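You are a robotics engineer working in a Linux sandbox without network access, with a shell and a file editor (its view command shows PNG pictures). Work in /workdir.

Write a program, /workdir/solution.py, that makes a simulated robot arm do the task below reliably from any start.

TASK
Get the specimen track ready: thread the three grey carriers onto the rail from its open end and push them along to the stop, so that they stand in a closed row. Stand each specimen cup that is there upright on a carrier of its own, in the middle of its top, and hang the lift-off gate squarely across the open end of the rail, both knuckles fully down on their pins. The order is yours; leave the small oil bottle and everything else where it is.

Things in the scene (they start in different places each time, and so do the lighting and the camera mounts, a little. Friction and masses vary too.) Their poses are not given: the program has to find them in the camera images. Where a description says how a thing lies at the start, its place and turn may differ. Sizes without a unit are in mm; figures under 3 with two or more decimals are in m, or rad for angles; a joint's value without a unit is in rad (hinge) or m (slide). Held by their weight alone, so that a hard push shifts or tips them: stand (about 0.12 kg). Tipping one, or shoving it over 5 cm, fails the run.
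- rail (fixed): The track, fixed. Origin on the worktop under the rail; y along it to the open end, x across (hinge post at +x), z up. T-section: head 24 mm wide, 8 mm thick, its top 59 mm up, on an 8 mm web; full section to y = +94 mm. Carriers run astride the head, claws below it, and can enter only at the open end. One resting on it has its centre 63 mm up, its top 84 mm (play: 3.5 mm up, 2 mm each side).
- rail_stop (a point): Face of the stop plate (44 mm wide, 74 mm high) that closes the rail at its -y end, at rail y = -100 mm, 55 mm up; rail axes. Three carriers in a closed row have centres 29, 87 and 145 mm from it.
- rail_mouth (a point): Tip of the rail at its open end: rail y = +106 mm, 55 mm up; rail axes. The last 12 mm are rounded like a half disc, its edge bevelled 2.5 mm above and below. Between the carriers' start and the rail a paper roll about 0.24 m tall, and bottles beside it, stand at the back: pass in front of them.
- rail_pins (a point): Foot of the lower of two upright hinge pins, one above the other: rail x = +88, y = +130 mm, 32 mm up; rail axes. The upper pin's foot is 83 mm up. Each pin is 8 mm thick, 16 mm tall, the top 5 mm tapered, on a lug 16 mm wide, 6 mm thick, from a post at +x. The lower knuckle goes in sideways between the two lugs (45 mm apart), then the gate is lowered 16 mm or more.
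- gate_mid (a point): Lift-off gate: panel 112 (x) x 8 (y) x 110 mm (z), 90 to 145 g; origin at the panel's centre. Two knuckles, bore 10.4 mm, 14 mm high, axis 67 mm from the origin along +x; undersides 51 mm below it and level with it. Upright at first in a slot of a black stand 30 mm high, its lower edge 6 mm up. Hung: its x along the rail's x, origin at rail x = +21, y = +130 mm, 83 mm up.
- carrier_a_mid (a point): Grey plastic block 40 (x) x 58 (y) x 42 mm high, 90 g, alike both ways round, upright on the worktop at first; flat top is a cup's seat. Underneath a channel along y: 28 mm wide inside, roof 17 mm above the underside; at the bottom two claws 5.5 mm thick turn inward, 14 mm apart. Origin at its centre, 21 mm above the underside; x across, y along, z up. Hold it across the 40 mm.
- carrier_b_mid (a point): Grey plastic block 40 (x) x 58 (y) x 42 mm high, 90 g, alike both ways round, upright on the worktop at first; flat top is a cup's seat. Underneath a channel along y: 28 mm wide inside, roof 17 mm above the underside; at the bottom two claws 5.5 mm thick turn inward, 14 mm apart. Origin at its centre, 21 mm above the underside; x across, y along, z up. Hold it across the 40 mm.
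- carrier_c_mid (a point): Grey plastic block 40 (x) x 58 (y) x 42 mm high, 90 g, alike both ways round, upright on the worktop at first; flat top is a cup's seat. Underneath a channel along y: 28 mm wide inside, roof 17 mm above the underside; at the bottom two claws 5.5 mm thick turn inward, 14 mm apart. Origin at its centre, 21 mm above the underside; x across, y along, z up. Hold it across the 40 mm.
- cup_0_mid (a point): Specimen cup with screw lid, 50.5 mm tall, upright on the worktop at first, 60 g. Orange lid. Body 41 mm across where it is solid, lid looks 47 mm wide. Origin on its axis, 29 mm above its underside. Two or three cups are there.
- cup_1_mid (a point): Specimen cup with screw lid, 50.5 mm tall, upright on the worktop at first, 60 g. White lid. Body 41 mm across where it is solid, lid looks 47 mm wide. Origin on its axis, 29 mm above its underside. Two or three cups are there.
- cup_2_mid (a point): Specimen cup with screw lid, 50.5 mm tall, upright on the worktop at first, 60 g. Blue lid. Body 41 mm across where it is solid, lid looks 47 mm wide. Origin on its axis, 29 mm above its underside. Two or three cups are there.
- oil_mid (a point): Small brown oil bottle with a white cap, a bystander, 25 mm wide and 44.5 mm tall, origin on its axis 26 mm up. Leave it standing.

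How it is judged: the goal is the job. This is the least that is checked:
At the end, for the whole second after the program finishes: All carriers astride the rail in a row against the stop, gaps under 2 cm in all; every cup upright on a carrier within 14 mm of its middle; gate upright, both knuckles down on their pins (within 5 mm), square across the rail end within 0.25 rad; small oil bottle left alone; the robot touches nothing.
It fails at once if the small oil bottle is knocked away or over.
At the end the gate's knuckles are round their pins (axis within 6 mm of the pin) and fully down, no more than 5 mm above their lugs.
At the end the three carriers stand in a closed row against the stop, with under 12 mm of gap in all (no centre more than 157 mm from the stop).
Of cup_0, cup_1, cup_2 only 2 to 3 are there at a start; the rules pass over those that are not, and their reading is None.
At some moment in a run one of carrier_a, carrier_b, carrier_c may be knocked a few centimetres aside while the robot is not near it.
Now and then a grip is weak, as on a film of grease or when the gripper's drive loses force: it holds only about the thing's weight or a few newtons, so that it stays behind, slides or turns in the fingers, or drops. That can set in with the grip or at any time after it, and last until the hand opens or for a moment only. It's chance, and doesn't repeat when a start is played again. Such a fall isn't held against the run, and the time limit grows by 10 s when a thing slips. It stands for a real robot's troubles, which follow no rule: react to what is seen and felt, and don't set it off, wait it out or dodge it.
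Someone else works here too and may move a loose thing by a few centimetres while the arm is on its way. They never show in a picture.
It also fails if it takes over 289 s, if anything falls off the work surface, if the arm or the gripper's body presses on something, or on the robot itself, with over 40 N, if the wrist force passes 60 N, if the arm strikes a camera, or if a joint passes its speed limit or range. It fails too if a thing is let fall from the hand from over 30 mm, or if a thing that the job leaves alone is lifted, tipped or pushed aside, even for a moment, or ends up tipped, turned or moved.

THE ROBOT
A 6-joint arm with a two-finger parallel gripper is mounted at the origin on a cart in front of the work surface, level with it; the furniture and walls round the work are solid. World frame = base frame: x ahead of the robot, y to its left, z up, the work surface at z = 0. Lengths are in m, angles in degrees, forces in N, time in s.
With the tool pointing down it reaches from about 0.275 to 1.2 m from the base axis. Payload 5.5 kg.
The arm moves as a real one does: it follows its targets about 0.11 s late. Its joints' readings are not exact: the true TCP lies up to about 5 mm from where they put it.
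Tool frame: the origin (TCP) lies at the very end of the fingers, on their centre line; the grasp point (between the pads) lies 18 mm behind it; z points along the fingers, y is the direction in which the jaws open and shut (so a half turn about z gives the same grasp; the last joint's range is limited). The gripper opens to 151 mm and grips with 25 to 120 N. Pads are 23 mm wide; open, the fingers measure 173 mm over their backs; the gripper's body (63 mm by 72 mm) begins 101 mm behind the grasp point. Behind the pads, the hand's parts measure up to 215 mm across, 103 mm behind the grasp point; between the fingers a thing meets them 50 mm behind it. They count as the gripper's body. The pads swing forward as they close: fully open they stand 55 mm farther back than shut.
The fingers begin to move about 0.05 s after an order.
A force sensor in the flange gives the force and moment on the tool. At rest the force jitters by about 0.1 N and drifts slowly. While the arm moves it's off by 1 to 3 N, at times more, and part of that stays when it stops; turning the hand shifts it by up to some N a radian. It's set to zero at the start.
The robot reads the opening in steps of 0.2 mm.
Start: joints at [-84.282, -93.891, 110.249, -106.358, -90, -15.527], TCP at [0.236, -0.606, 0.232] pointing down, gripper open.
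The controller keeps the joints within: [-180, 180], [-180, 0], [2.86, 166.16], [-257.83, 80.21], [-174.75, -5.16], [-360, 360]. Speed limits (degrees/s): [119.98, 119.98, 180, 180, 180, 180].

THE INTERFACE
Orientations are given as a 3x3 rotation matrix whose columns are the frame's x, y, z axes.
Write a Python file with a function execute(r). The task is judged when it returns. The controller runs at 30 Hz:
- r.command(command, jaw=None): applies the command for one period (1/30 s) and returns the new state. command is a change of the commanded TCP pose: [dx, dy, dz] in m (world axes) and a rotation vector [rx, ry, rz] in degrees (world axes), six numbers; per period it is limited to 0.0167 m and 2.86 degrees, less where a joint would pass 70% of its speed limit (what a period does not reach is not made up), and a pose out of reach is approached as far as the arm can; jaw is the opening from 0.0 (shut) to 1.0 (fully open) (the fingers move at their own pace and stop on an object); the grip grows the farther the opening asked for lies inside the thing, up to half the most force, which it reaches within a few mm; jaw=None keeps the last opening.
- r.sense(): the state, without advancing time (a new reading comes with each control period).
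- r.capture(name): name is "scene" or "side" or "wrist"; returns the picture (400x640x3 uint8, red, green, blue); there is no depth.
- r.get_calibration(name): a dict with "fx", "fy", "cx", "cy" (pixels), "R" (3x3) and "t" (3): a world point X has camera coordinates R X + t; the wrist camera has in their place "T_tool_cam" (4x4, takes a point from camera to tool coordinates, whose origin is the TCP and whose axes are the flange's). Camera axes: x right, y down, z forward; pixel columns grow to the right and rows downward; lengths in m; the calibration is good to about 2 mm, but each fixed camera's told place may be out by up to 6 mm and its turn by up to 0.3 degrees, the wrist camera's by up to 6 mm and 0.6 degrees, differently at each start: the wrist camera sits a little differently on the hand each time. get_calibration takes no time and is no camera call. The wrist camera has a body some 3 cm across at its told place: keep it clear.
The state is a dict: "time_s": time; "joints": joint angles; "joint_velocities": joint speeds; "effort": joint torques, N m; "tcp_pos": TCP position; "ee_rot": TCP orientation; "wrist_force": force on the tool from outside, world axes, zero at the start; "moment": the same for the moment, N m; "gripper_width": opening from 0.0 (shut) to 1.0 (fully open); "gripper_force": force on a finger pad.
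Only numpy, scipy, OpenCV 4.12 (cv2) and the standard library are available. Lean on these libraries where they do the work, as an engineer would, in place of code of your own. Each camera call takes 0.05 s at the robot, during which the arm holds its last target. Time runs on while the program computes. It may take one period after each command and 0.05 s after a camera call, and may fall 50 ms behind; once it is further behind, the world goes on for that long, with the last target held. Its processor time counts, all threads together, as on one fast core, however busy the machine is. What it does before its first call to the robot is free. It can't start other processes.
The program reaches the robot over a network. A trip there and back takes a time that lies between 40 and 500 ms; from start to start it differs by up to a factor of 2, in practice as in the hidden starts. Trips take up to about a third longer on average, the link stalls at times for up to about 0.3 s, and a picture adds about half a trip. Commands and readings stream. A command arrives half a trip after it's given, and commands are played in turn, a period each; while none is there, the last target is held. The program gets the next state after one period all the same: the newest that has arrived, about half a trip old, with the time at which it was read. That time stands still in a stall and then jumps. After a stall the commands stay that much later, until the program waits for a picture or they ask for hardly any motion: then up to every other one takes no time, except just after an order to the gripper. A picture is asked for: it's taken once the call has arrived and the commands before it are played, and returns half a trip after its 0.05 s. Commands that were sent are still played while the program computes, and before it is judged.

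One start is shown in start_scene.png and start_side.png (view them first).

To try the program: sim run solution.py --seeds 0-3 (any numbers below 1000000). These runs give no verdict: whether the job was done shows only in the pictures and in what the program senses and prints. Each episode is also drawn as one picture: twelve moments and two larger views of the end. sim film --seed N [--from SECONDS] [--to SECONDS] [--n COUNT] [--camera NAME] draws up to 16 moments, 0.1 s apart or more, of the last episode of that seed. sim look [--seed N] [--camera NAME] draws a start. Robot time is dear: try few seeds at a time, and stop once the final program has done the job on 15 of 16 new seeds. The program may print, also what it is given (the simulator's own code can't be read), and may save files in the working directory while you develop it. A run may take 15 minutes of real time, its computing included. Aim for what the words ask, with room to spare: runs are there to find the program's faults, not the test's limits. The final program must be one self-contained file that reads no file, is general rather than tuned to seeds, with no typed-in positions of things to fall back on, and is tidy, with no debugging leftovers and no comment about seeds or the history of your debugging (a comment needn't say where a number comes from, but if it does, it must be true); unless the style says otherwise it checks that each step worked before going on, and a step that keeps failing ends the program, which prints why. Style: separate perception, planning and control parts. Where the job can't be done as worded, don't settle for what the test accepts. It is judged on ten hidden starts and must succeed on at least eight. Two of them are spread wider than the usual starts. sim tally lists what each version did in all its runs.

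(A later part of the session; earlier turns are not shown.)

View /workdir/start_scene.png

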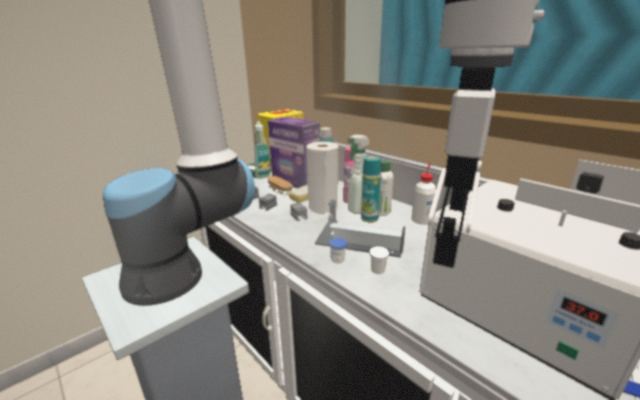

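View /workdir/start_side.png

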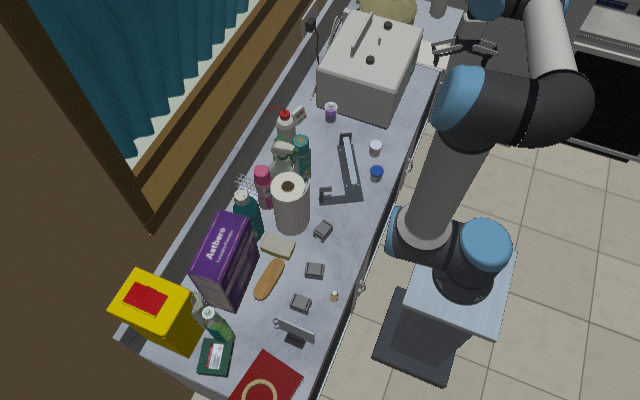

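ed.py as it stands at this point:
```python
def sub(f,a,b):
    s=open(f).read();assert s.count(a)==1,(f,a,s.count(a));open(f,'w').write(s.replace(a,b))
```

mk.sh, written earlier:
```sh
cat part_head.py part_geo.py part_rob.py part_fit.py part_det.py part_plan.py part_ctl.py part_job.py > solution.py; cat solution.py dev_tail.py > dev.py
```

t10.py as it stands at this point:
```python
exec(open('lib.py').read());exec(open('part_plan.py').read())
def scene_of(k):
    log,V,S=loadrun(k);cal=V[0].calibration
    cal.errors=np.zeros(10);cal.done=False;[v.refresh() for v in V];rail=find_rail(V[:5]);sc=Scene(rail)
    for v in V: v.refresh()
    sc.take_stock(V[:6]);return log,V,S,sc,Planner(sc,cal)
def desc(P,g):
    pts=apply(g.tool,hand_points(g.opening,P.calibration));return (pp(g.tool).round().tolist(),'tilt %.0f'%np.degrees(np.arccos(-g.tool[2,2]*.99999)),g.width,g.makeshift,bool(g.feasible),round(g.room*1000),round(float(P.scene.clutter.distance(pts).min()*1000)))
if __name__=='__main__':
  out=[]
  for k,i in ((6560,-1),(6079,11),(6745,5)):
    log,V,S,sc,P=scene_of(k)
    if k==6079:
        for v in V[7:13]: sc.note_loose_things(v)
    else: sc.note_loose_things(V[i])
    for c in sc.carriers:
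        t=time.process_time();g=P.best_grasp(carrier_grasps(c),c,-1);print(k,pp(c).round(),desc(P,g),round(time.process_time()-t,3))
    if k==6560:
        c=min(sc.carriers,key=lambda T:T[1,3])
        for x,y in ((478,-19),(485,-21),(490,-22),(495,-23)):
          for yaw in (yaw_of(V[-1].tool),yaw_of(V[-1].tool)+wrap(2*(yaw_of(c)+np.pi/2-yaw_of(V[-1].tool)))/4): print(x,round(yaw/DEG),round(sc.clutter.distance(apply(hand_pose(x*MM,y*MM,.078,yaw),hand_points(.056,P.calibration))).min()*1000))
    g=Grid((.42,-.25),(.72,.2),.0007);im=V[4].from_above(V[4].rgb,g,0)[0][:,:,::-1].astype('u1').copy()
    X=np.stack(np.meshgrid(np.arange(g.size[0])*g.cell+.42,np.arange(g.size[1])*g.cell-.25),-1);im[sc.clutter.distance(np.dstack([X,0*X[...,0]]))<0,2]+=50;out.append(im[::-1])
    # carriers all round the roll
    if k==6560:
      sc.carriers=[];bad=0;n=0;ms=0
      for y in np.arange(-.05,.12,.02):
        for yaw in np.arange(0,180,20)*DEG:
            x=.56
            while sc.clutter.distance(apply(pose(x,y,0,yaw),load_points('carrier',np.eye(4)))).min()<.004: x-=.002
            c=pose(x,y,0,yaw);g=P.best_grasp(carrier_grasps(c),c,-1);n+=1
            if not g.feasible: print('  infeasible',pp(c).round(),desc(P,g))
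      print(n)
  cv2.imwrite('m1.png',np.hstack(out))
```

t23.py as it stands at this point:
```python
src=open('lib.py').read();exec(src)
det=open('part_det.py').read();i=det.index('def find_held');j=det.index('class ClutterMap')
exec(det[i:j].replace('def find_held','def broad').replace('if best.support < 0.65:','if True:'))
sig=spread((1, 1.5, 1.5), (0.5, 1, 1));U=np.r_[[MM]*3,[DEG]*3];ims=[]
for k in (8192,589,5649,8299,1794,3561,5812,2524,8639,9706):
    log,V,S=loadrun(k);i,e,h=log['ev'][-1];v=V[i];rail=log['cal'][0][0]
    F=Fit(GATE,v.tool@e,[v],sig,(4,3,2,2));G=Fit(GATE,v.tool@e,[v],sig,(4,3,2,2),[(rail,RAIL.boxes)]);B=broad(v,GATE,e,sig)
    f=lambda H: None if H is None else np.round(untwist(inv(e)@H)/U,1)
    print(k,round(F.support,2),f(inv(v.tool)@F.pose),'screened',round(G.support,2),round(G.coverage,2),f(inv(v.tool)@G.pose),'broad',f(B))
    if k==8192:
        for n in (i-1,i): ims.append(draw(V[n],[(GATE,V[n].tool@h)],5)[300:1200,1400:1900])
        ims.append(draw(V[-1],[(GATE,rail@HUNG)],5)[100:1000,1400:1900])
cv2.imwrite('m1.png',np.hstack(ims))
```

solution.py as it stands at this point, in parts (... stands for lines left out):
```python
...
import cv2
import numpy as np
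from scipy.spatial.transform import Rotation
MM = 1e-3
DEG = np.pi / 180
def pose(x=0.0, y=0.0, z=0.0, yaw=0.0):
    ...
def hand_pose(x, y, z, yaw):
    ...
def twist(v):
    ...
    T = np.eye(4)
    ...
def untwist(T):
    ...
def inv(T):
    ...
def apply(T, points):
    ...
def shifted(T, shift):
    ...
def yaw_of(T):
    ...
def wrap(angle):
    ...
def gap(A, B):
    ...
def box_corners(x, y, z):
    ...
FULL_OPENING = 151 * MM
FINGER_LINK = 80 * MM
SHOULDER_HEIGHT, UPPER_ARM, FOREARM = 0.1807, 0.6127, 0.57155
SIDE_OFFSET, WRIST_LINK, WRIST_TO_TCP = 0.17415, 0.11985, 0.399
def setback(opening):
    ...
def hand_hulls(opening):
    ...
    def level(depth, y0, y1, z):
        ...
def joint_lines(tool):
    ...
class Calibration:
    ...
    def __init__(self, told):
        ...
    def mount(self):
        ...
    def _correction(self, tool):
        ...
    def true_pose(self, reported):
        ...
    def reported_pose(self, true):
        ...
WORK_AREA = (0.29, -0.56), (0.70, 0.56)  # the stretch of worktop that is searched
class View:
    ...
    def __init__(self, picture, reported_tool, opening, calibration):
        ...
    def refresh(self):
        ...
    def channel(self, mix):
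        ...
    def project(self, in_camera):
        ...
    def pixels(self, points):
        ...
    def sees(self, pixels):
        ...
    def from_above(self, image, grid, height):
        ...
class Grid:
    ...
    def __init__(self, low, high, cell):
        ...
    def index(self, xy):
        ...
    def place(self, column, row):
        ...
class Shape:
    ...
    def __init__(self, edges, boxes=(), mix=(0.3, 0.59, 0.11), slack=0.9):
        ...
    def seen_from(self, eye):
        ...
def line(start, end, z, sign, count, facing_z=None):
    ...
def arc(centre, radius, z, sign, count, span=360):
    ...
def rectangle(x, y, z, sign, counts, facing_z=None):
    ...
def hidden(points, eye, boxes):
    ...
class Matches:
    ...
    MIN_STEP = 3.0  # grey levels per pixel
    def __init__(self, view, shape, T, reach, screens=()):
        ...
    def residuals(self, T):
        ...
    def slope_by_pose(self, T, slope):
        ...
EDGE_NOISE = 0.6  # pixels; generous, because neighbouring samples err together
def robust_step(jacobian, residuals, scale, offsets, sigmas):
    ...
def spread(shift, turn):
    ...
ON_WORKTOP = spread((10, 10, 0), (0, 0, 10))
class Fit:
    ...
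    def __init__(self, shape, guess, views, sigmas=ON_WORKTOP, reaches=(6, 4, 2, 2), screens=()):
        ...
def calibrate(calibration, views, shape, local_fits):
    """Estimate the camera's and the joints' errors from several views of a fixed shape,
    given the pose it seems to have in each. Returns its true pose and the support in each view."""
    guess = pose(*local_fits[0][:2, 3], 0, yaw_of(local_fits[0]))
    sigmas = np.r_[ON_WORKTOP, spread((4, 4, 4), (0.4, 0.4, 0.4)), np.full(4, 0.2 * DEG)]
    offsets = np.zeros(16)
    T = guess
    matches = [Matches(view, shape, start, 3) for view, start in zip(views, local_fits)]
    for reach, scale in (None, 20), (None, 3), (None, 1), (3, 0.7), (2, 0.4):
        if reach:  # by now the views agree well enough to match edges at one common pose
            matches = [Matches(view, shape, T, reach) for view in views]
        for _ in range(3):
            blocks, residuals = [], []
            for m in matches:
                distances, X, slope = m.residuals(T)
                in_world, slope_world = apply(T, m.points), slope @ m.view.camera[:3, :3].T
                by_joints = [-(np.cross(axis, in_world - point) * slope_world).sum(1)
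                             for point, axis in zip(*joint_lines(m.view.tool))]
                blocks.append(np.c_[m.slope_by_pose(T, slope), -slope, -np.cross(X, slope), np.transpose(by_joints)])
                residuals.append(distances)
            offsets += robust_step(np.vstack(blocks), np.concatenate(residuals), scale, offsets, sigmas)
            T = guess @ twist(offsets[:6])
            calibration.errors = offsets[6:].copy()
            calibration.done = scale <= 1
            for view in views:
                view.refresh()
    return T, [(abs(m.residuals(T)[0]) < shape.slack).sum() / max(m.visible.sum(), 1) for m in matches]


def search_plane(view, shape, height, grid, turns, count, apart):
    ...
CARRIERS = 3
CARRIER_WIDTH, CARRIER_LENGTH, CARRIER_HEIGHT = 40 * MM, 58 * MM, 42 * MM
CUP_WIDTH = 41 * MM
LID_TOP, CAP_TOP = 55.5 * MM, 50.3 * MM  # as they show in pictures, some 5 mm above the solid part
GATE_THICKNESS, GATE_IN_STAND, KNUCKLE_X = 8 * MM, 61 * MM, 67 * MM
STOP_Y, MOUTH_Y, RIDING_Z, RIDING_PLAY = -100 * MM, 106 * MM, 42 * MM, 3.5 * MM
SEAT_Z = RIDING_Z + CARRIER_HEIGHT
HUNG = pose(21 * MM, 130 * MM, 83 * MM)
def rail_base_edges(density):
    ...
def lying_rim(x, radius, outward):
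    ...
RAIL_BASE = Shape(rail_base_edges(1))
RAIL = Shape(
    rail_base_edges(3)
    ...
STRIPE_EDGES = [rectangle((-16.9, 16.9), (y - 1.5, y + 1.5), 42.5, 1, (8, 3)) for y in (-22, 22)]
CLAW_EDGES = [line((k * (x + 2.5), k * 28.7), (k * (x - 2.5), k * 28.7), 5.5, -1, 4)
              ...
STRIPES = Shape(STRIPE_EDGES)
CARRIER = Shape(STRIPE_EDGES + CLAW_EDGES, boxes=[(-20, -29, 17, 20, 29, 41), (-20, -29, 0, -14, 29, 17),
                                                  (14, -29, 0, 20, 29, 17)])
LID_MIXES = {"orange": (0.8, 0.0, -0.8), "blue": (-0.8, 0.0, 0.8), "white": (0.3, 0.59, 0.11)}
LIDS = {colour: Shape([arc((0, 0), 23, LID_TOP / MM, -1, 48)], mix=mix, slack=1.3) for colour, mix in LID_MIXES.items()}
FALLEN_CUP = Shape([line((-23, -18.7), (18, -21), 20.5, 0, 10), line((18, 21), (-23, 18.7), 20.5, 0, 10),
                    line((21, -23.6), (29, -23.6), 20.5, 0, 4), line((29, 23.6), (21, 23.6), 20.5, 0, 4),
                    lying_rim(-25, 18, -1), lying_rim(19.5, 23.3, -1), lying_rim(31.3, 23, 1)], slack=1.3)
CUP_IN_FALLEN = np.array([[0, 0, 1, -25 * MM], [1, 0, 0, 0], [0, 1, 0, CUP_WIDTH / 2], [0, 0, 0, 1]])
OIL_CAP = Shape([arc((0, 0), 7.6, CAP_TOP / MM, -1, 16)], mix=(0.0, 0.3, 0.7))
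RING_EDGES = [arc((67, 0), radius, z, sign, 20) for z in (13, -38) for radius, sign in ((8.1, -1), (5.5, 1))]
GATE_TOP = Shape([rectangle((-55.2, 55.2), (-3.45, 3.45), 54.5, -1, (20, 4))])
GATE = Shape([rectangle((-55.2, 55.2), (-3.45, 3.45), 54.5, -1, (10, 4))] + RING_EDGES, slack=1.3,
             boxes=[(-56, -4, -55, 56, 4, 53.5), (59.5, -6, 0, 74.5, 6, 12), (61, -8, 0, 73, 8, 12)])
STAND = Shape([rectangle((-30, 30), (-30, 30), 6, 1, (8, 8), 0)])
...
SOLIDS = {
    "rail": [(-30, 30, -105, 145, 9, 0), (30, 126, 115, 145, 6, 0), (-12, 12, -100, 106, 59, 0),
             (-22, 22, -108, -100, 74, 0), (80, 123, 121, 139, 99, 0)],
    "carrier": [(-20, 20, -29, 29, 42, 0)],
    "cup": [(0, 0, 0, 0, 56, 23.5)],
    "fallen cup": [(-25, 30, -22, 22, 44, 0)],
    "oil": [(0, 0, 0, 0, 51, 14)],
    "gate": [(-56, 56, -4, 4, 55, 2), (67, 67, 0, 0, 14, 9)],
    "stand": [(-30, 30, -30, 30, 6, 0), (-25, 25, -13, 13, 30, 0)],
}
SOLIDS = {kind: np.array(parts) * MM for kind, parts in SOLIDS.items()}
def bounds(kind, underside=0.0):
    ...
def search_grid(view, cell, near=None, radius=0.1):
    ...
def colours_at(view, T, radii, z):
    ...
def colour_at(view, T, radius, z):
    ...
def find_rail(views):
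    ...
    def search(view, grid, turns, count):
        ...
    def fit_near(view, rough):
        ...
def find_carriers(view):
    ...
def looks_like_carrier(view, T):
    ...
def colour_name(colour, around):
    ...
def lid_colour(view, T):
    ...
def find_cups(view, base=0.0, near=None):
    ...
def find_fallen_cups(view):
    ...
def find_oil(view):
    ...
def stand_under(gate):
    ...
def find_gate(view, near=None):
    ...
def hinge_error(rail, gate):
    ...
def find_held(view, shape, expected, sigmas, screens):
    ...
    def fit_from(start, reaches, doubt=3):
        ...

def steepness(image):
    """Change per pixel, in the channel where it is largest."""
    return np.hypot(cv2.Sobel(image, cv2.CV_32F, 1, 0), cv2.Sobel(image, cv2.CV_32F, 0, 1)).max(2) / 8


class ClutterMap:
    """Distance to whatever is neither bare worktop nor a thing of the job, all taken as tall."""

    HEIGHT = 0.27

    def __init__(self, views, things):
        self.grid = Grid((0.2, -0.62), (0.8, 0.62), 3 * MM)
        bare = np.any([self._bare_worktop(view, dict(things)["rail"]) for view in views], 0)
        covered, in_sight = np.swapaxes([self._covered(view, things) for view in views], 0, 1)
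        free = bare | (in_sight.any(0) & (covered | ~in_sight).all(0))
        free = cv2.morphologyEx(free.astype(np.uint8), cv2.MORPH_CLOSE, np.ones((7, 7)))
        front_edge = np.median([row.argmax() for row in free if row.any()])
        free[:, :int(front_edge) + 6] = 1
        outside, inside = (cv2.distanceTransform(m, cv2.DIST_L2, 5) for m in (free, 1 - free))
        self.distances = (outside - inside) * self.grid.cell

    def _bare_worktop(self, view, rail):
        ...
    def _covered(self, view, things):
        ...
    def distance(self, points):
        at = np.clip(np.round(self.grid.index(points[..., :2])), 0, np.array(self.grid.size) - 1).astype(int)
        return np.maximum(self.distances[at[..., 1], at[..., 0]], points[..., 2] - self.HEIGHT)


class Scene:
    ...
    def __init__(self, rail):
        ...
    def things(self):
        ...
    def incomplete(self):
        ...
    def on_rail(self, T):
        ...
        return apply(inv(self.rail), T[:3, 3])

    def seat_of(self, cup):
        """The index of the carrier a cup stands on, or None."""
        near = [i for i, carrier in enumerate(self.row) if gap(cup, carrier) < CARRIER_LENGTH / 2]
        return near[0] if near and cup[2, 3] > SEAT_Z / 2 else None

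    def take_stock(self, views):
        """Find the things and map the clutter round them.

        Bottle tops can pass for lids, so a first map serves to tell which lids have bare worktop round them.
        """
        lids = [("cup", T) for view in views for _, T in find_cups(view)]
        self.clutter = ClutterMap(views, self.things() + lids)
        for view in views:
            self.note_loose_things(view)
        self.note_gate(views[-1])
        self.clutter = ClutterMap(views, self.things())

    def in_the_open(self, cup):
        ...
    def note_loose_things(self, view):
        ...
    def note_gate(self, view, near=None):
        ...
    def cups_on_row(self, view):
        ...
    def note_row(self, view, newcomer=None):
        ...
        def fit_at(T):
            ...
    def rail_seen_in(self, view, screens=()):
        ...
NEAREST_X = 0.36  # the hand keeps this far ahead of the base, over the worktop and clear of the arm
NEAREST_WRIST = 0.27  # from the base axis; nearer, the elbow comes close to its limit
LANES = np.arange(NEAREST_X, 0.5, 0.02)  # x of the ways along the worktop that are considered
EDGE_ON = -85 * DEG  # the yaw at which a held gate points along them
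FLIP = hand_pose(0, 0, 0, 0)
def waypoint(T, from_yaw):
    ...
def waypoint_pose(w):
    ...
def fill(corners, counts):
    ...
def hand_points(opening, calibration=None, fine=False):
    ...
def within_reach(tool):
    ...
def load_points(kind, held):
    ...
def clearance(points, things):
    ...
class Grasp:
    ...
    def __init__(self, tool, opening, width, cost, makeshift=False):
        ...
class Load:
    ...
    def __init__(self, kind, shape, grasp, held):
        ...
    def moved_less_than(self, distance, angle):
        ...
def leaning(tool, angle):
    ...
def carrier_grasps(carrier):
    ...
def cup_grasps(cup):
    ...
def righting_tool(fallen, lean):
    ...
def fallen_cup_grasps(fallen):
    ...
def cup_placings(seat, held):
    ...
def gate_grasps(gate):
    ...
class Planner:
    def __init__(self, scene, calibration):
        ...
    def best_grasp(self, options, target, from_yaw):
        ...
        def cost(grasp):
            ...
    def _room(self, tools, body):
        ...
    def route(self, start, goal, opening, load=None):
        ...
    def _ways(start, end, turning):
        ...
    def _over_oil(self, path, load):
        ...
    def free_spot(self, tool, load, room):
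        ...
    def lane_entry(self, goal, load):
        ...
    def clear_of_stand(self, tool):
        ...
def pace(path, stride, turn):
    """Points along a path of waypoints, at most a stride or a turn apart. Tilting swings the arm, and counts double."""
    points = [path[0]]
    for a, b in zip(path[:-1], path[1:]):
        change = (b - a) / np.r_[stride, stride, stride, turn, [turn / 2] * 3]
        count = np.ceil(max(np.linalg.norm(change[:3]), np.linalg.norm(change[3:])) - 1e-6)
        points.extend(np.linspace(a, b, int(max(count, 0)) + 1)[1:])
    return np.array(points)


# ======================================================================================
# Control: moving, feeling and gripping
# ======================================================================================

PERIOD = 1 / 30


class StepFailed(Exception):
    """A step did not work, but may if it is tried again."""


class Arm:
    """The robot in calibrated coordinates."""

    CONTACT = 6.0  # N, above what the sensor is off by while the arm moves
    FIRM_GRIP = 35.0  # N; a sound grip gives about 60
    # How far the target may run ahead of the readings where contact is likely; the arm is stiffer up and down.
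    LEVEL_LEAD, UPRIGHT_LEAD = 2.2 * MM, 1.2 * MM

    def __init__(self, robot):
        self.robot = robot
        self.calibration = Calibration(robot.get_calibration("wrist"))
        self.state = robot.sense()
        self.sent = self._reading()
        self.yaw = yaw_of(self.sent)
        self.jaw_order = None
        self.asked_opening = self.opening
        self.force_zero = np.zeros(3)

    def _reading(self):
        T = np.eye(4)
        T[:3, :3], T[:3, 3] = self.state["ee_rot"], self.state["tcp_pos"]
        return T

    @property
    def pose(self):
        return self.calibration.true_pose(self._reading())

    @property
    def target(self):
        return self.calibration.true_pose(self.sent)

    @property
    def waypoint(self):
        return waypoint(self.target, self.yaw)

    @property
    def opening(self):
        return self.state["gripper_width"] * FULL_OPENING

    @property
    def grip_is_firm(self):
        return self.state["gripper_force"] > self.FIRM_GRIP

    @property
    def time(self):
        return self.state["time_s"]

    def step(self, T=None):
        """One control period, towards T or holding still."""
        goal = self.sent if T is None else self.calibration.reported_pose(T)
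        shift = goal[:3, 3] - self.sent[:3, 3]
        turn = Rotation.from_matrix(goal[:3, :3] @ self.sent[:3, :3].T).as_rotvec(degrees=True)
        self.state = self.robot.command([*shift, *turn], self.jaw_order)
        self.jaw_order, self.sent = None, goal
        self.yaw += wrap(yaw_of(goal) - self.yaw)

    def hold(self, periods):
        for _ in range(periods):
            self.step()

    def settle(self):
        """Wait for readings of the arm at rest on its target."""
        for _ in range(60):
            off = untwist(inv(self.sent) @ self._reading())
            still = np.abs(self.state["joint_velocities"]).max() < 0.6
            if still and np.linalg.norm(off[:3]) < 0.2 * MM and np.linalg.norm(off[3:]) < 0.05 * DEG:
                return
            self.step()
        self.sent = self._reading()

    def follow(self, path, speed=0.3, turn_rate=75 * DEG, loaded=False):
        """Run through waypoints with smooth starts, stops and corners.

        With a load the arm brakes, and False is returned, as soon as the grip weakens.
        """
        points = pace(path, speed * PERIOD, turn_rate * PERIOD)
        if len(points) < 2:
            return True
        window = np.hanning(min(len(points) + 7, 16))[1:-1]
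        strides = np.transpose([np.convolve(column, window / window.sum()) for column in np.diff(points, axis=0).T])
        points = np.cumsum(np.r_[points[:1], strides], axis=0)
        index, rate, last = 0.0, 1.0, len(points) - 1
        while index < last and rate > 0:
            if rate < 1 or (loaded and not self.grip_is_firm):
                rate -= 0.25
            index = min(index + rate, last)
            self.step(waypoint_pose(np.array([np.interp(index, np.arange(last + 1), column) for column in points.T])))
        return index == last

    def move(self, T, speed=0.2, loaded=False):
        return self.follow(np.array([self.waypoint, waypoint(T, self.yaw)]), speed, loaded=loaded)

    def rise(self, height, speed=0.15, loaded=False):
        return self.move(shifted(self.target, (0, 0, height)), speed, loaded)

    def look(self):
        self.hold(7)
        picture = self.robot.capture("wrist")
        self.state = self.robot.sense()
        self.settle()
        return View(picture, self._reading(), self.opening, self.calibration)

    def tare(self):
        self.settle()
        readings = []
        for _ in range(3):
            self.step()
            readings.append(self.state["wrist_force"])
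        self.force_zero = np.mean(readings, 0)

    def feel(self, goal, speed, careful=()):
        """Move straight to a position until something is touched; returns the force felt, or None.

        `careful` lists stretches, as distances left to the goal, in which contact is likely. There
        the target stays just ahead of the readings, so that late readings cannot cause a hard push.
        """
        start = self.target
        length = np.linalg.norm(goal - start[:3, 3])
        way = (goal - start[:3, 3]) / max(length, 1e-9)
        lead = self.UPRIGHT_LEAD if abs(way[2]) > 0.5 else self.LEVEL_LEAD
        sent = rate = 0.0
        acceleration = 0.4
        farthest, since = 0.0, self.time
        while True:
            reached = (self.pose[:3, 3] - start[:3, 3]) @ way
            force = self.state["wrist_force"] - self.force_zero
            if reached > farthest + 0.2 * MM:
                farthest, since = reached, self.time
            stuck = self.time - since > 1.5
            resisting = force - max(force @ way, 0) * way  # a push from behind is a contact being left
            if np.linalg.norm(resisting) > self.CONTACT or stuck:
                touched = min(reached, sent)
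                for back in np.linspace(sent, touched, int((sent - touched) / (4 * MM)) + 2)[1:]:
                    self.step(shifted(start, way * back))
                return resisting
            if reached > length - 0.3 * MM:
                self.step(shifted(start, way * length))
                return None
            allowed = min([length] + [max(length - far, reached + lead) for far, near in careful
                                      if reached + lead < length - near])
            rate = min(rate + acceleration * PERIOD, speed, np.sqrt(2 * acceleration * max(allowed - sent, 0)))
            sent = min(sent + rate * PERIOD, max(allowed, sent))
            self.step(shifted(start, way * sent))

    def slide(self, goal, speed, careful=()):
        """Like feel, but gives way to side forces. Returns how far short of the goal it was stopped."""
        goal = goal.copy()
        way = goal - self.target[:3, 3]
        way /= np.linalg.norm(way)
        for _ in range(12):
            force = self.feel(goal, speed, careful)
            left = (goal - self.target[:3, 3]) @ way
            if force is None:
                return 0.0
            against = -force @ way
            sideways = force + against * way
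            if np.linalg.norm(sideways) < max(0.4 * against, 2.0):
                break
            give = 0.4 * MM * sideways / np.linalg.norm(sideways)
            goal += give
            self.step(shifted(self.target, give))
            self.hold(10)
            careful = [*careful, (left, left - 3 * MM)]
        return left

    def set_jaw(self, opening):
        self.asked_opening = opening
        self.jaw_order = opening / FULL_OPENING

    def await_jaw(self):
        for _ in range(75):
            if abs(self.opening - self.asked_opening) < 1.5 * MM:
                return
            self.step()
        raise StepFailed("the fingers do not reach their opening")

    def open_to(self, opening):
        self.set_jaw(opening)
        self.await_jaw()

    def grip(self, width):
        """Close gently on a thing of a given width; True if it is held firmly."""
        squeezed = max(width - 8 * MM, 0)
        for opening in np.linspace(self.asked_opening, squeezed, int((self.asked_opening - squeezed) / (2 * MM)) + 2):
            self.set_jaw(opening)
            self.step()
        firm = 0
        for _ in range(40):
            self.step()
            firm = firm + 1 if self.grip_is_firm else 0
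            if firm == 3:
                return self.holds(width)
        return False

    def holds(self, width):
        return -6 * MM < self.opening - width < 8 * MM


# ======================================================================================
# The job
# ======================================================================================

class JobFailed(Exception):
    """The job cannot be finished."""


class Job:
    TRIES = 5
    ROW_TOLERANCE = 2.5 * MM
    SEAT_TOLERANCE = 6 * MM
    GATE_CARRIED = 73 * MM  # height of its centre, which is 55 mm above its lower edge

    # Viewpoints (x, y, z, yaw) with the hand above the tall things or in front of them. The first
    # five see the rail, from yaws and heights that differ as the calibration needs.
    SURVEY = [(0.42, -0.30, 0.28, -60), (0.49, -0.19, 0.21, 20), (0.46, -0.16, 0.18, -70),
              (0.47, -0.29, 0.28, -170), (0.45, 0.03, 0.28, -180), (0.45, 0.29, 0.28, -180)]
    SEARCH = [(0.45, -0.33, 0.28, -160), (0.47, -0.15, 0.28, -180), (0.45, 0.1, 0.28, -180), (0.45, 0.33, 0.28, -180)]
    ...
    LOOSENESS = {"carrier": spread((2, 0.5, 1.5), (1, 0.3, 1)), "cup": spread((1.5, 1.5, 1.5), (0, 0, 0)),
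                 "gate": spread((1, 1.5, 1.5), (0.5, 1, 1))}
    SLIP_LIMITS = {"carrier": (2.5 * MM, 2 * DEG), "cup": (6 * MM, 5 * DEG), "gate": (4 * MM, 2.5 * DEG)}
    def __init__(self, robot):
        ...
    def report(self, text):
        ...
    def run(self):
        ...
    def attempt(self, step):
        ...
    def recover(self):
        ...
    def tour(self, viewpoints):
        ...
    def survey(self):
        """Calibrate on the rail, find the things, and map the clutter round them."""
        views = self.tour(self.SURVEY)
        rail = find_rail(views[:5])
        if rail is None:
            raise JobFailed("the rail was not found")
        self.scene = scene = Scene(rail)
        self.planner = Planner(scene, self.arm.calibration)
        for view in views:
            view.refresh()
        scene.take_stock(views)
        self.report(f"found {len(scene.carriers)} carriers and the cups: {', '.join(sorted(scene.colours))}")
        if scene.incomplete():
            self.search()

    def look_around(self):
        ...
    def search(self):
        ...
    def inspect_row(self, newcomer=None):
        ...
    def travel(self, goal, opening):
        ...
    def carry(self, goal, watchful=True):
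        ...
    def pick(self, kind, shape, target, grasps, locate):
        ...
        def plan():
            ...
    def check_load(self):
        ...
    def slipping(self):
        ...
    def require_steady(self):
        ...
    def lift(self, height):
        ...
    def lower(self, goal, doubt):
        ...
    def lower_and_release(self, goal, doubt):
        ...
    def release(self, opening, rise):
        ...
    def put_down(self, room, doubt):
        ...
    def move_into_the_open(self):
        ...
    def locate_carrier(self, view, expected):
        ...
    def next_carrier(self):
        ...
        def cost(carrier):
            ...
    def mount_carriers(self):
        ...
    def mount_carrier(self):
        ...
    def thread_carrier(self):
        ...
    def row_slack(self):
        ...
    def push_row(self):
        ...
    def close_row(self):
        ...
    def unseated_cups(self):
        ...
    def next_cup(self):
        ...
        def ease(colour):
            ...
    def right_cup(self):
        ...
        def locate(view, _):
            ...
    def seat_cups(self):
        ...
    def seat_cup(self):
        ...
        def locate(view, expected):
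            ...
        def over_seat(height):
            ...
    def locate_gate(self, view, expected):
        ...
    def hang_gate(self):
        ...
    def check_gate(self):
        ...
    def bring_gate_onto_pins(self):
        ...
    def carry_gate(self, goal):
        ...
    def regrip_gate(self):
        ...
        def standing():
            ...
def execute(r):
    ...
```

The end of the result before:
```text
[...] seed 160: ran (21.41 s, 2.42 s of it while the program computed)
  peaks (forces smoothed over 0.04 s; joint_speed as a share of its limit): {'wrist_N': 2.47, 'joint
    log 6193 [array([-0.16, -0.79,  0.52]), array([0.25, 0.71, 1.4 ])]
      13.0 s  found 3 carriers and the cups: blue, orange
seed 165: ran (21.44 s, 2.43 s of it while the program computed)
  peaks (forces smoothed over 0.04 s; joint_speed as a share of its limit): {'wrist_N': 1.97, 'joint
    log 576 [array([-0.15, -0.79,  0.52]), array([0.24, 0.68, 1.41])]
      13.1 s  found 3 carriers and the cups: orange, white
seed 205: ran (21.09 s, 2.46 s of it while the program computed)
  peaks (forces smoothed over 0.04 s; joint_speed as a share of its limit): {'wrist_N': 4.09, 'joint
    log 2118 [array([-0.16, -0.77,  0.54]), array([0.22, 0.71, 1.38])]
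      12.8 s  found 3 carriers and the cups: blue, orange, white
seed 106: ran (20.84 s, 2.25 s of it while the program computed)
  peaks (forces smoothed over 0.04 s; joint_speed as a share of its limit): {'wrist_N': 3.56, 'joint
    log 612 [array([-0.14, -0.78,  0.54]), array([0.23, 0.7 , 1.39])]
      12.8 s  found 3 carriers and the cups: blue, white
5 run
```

```bash
cd /workdir && cat > t40.py <<'E'
exec(open('t10.py').read().split("if __name__")[0])
ims=[]
for k in (167,6193,576,2118):
    log,V,S,sc,P=scene_of(k);v=V[6];v.refresh();print(k,v.camera[:3,3],len(find_carriers(v)),find_gate(v) is not None,[desc(P,P.best_grasp(carrier_grasps(c),c,-1)) for c in sc.carriers if c[0,3]>.45])
    b=sc.clutter._bare_worktop(v,sc.rail);r,c=np.nonzero(b);g=sc.clutter.grid;u=v.pixels(np.c_[c*g.cell+g.low[0],r*g.cell+g.low[1],0*c]);im=draw(v,[],1.4)
    for p in u[::2]: cv2.circle(im,tuple((p*1.4).astype(int).tolist()),0,(0,0,255))
    ims.append(im)
cv2.imwrite('m1.png',np.vstack([np.hstack(ims[:2]),np.hstack(ims[2:])]))
E
python3 t40.py
```

View /workdir/m1.png

```text
167 [0.7  0.26 0.55] 3 True [([478.0, 260.0, 16.0, -103.0], 'tilt 0', 0.04, False, False, 20, -3)]
6193 [0.7  0.26 0.55] 3 False [([483.0, 358.0, 18.0, -178.0], 'tilt 0', 0.058, True, True, 25, 28), ([460.0, 259.0, 16.0, 119.0], 'tilt 0', 0.04, False, True, 15, 15)]
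576 [0.7  0.25 0.56] 3 False [([471.0, 87.0, 16.0, -86.0], 'tilt 0', 0.04, False, True, 93, 10), ([466.0, 290.0, 16.0, -74.0], 'tilt 0', 0.04, False, True, 11, 12)]
2118 [0.69 0.25 0.55] 3 True [([465.0, 33.0, 16.0, -163.0], 'tilt 0', 0.04, False, True, 27, 18)]
```

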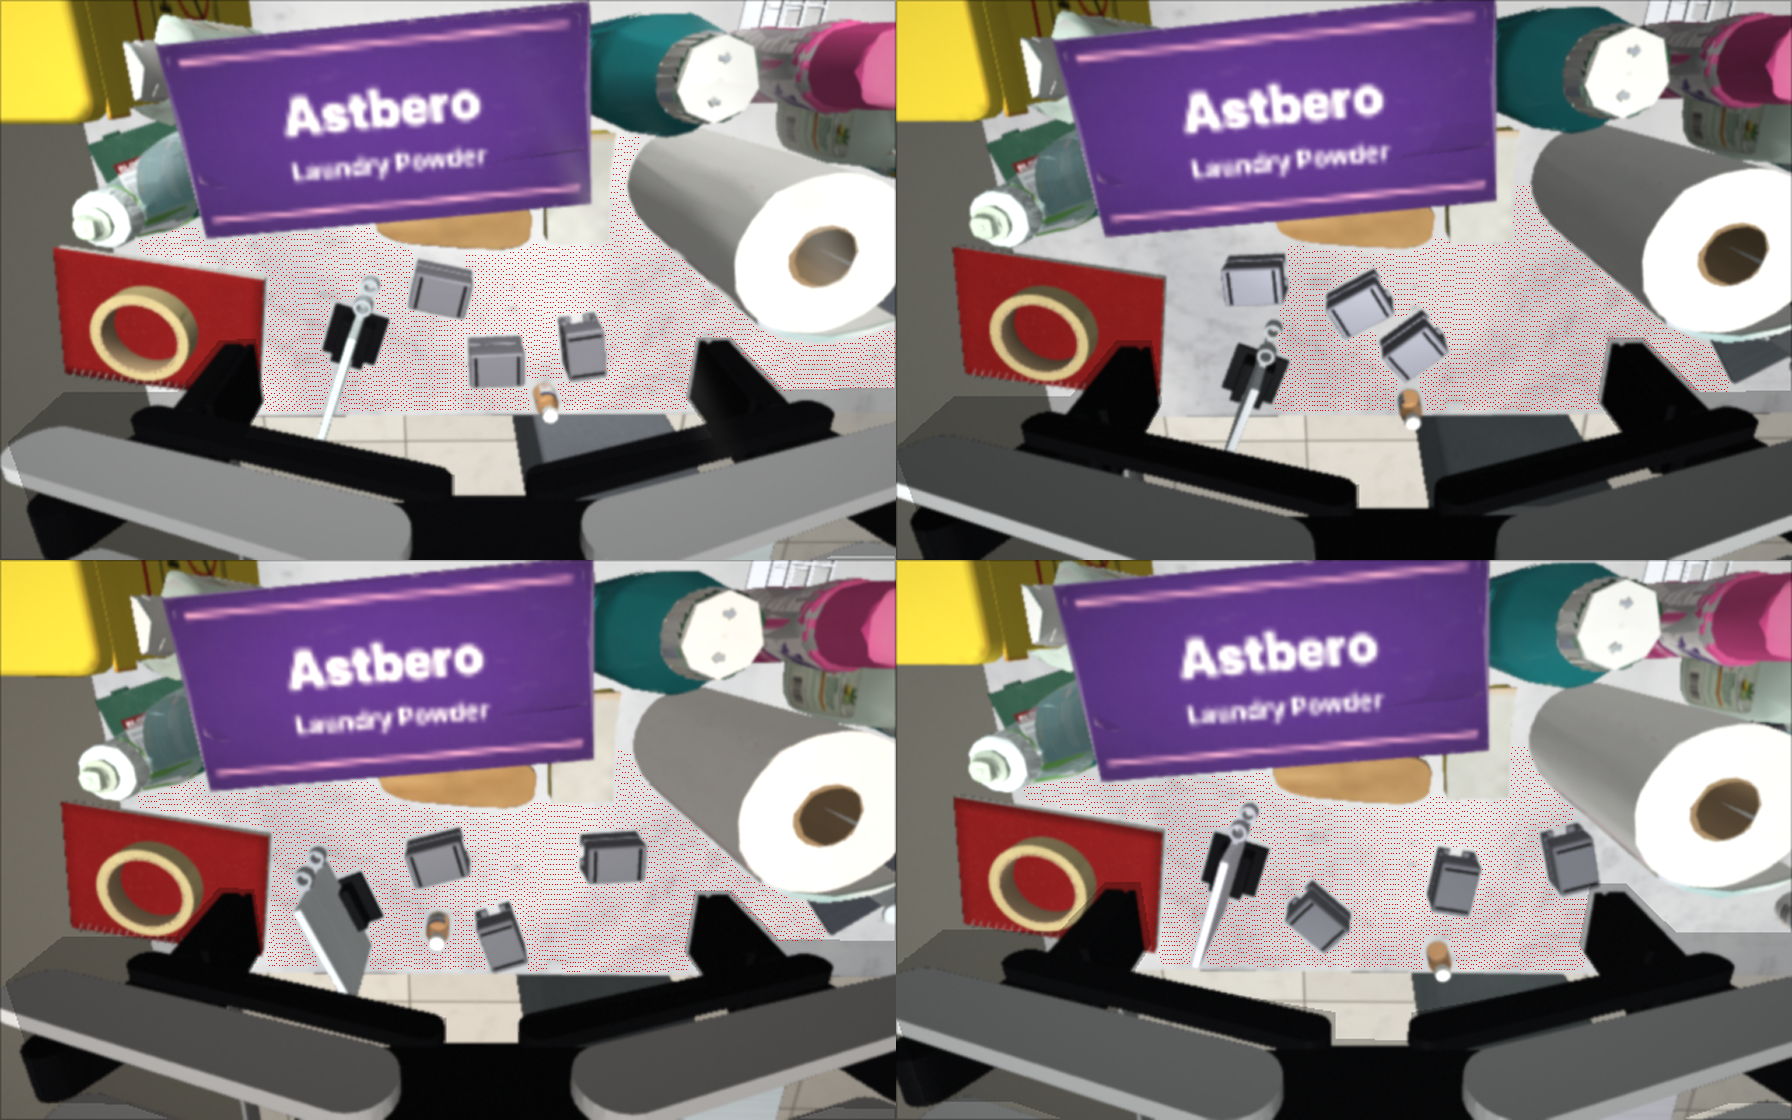

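```bash
cd /workdir && python3 - <<'E'
from ed import sub
D='part_det.py';J='part_job.py';P='part_plan.py'
sub(D,'''    """Distance to whatever is neither bare worktop nor a thing of the job, all taken as tall."""

    HEIGHT = 0.27

    def __init__(self, views, things):
        self.grid = Grid((0.2, -0.62), (0.8, 0.62), 3 * MM)
        bare = np.any([self._bare_worktop(view, dict(things)["rail"]) for view in views], 0)
''','''    """Level distance, layer by layer, to whatever is neither bare worktop nor a thing of the job.

    Clutter counts as tall, except where a view from behind looks across it onto the worktop.
    """

    HEIGHT, LAYER = 0.27, 0.01

    def __init__(self, views, things, from_behind=None):
        self.grid = Grid((0.2, -0.62), (0.8, 0.62), 3 * MM)
        rail = dict(things)["rail"]
        bare = np.any([self._bare_worktop(view, rail) for view in views], 0)
''')
sub(D,'''        outside, inside = (cv2.distanceTransform(m, cv2.DIST_L2, 5) for m in (free, 1 - free))
        self.distances = (outside - inside) * self.grid.cell
''','''        layers = np.maximum.accumulate([free, *(self._seen_through(from_behind, rail) if from_behind else ())])
        outside, inside = ([cv2.distanceTransform(layer, cv2.DIST_L2, 5) for layer in m] for m in (layers, 1 - layers))
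        self.distances = np.subtract(outside, inside) * self.grid.cell

    def _seen_through(self, view, rail):
        """For each layer above the worktop, the cells through which bare worktop or a carrier's top is seen."""
        tops = np.zeros(view.clear.shape, np.uint8)
        for carrier in find_carriers(view):
            corners = view.pixels(apply(carrier, box_corners((-20, 20), (-29, 29), (42,)) * MM))
            cv2.fillConvexPoly(tops, cv2.convexHull(corners.astype(np.int32)), 1)
        seen = view.from_above(tops, self.grid, 0.0)[0] | self._bare_worktop(view, rail)
        seen = cv2.morphologyEx(seen, cv2.MORPH_CLOSE, np.ones((9, 9)))
        eye = self.grid.index(view.camera[:2, 3])
        for share in np.arange(self.LAYER, self.HEIGHT, self.LAYER) / view.camera[2, 3]:
            yield cv2.warpAffine(seen, np.c_[np.eye(2) * (1 - share), eye * share], self.grid.size)
''')
sub(D,'''        return np.maximum(self.distances[at[..., 1], at[..., 0]], points[..., 2] - self.HEIGHT)''',
'''        layer = np.clip(points[..., 2] / self.LAYER - 0.5, 0, len(self.distances) - 1).astype(int)
        return np.maximum(self.distances[layer, at[..., 1], at[..., 0]], points[..., 2] - self.HEIGHT)''')
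sub(D,'def take_stock(self, views):','def take_stock(self, views, from_behind):')
sub(D,'self.clutter = ClutterMap(views, self.things())','self.clutter = ClutterMap(views, self.things(), from_behind)')
sub(J,'''    SEARCH = [''','''    FROM_BEHIND = (0.6, 0.25, 0.33, -5)
    SEARCH = [''')
sub(J,'''        views = self.tour(self.SURVEY)
''','''        *views, from_behind = self.tour([*self.SURVEY, self.FROM_BEHIND])
''')
sub(J,'''        for view in views:
            view.refresh()
        scene.take_stock(views)
''','''        for view in *views, from_behind:
            view.refresh()
        scene.take_stock(views, from_behind)
''')
s=open('t10.py').read().replace("sc.take_stock(V[:6])","sc.take_stock(V[:6],V[6] if len(V)>6 and V[6].tool[2,3]>.31 else None)");open('t10.py','w').write(s)
E
sh mk.sh; awk 'length>120' solution.py; cat > t41.py <<'E'
exec(open('t10.py').read().split("if __name__")[0])
ims=[]
for k in (167,6193,576,2118,612):
    t=time.process_time();log,V,S,sc,P=scene_of(k);print(k,round(time.process_time()-t,1),[desc(P,P.best_grasp(carrier_grasps(c),c,-1)) for c in sc.carriers if c[0,3]>.45])
    h=(sc.clutter.distances<0).sum(0);im=cv2.applyColorMap((h*9).astype('u1'),cv2.COLORMAP_TURBO)[150:,80:180][::-1];ims.append(cv2.resize(im,None,fx=3,fy=3,interpolation=0))
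cv2.imwrite('m1.png',np.hstack(ims))
log,V,S,sc,P=scene_of(167);sc.carriers=[];full=sc.clutter.distances
for name,dist in (('flat',full[:1]),('layers',full)):
  sc.clutter.distances=dist;res=[]
  for y in np.arange(-.05,.36,.03):
    for yaw in np.arange(0,180,20)*DEG:
      for g_ in (.003,.02):
        x=.56
        while sc.clutter.distance(apply(pose(x,y,0,yaw),load_points('carrier',np.eye(4)))*[1,1,0]).min()<g_: x-=.002
        c=pose(x,y,0,yaw)
        if clearance(apply(c,load_points('carrier',np.eye(4))),sc.things())<.003: continue
        g=P.best_grasp(carrier_grasps(c),c,-1);res.append((g.feasible,g.feasible and g.makeshift,g_))
        if name=='layers' and not g.feasible: print('  ',g_,pp(c).round(),desc(P,g))
  res=np.array(res);print(name,len(res),'infeasible',(res[:,0]==0).sum(),'makeshift',res[:,1].sum())
E
python3 t41.py
```

View /workdir/m1.png

```text
167 2.9 [([478.0, 260.0, 16.0, -103.0], 'tilt 0', 0.04, False, False, 20, -3)]
6193 2.7 [([491.0, 358.0, 18.0, -178.0], 'tilt 0', 0.058, True, True, 25, 25), ([460.0, 259.0, 16.0, -61.0], 'tilt 0', 0.04, False, True, 15, 15)]
576 2.7 [([470.0, 93.0, 24.0, -86.0], 'tilt 0', 0.04, False, True, 89, 13), ([466.0, 290.0, 16.0, -74.0], 'tilt 0', 0.04, False, True, 11, 12)]
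2118 2.7 [([465.0, 33.0, 16.0, -163.0], 'tilt 0', 0.04, False, True, 27, 18)]
612 2.6 [([466.0, 203.0, 16.0, -171.0], 'tilt 0', 0.04, False, True, 47, 42)]
flat 229 infeasible 28 makeshift 143.0
   0.003 [558. -50.   0.  20.] ([560.0, -56.0, 16.0, 110.0], 'tilt 0', 0.04, False, False, 32, -15)
   0.003 [560. -50.   0.  60.] ([559.0, -52.0, 19.0, -120.0], 'tilt 26', 0.058, True, False, 4, 3)
   0.003 [560. -50.   0.  80.] ([559.0, -58.0, 18.0, -100.0], 'tilt 0', 0.058, True, False, 38, -9)
   0.003 [560. -50.   0. 100.] ([555.0, -51.0, 21.0, 10.0], 'tilt 37', 0.04, True, False, 2, 3)
   0.003 [552. -50.   0. 120.] ([543.0, -55.0, 18.0, -150.0], 'tilt 14', 0.04, True, False, -5, 13)
   0.003 [502.  70.   0.  40.] ([494.0, 79.0, 24.0, 130.0], 'tilt 0', 0.04, False, False, 113, 3)
   0.003 [518.  70.   0. 140.] ([517.0, 71.0, 19.0, -40.0], 'tilt 26', 0.058, True, False, 88, -12)
   0.003 [522.  70.   0. 160.] ([520.0, 71.0, 19.0, -20.0], 'tilt 26', 0.058, True, False, 91, 3)
   0.003 [518. 100.   0.  20.] ([518.0, 100.0, 21.0, 20.0], 'tilt 37', 0.058, True, False, 70, -3)
   0.003 [524. 100.   0.  40.] ([520.0, 105.0, 24.0, 130.0], 'tilt 0', 0.04, False, False, 123, -27)
   0.003 [518. 100.   0.  60.] ([511.0, 104.0, 19.0, -30.0], 'tilt 26', 0.04, True, False, 75, -4)
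   0.003 [514. 100.   0. 140.] ([522.0, 109.0, 16.0, -130.0], 'tilt 0', 0.04, False, False, 108, -13)
   0.003 [508. 190.   0.  40.] ([504.0, 194.0, 21.0, -50.0], 'tilt 37', 0.04, True, False, 33, -9)
   0.003 [506. 190.   0. 140.] ([502.0, 186.0, 21.0, -130.0], 'tilt 37', 0.04, True, False, 54, 3)
   0.003 [500. 250.   0.  40.] ([499.0, 249.0, 19.0, -140.0], 'tilt 26', 0.058, True, False, 48, 3)
   0.003 [514. 280.   0.   0.] ([509.0, 280.0, 18.0, 180.0], 'tilt 14', 0.058, True, False, -4, 18)
   0.02 [496. 280.   0.   0.] ([496.0, 280.0, 18.0, 180.0], 'tilt 0', 0.058, True, False, -4, 13)
   0.003 [516. 310.   0.   0.] ([527.0, 310.0, 18.0, 0.0], 'tilt 14', 0.058, True, False, 3, 3)
   0.003 [508. 310.   0.  20.] ([504.0, 321.0, 16.0, -70.0], 'tilt 0', 0.04, False, False, 11, -13)
   0.003 [508. 310.   0. 100.] ([498.0, 308.0, 18.0, 10.0], 'tilt 14', 0.04, True, False, -7, 21)
   0.02 [486. 310.   0. 100.] ([474.0, 308.0, 16.0, -170.0], 'tilt 0', 0.04, False, False, -6, 28)
   0.003 [520. 340.   0.  20.] ([516.0, 350.0, 18.0, -70.0], 'tilt 14', 0.04, True, False, -8, 15)
layers 229 infeasible 22 makeshift 125.0
```

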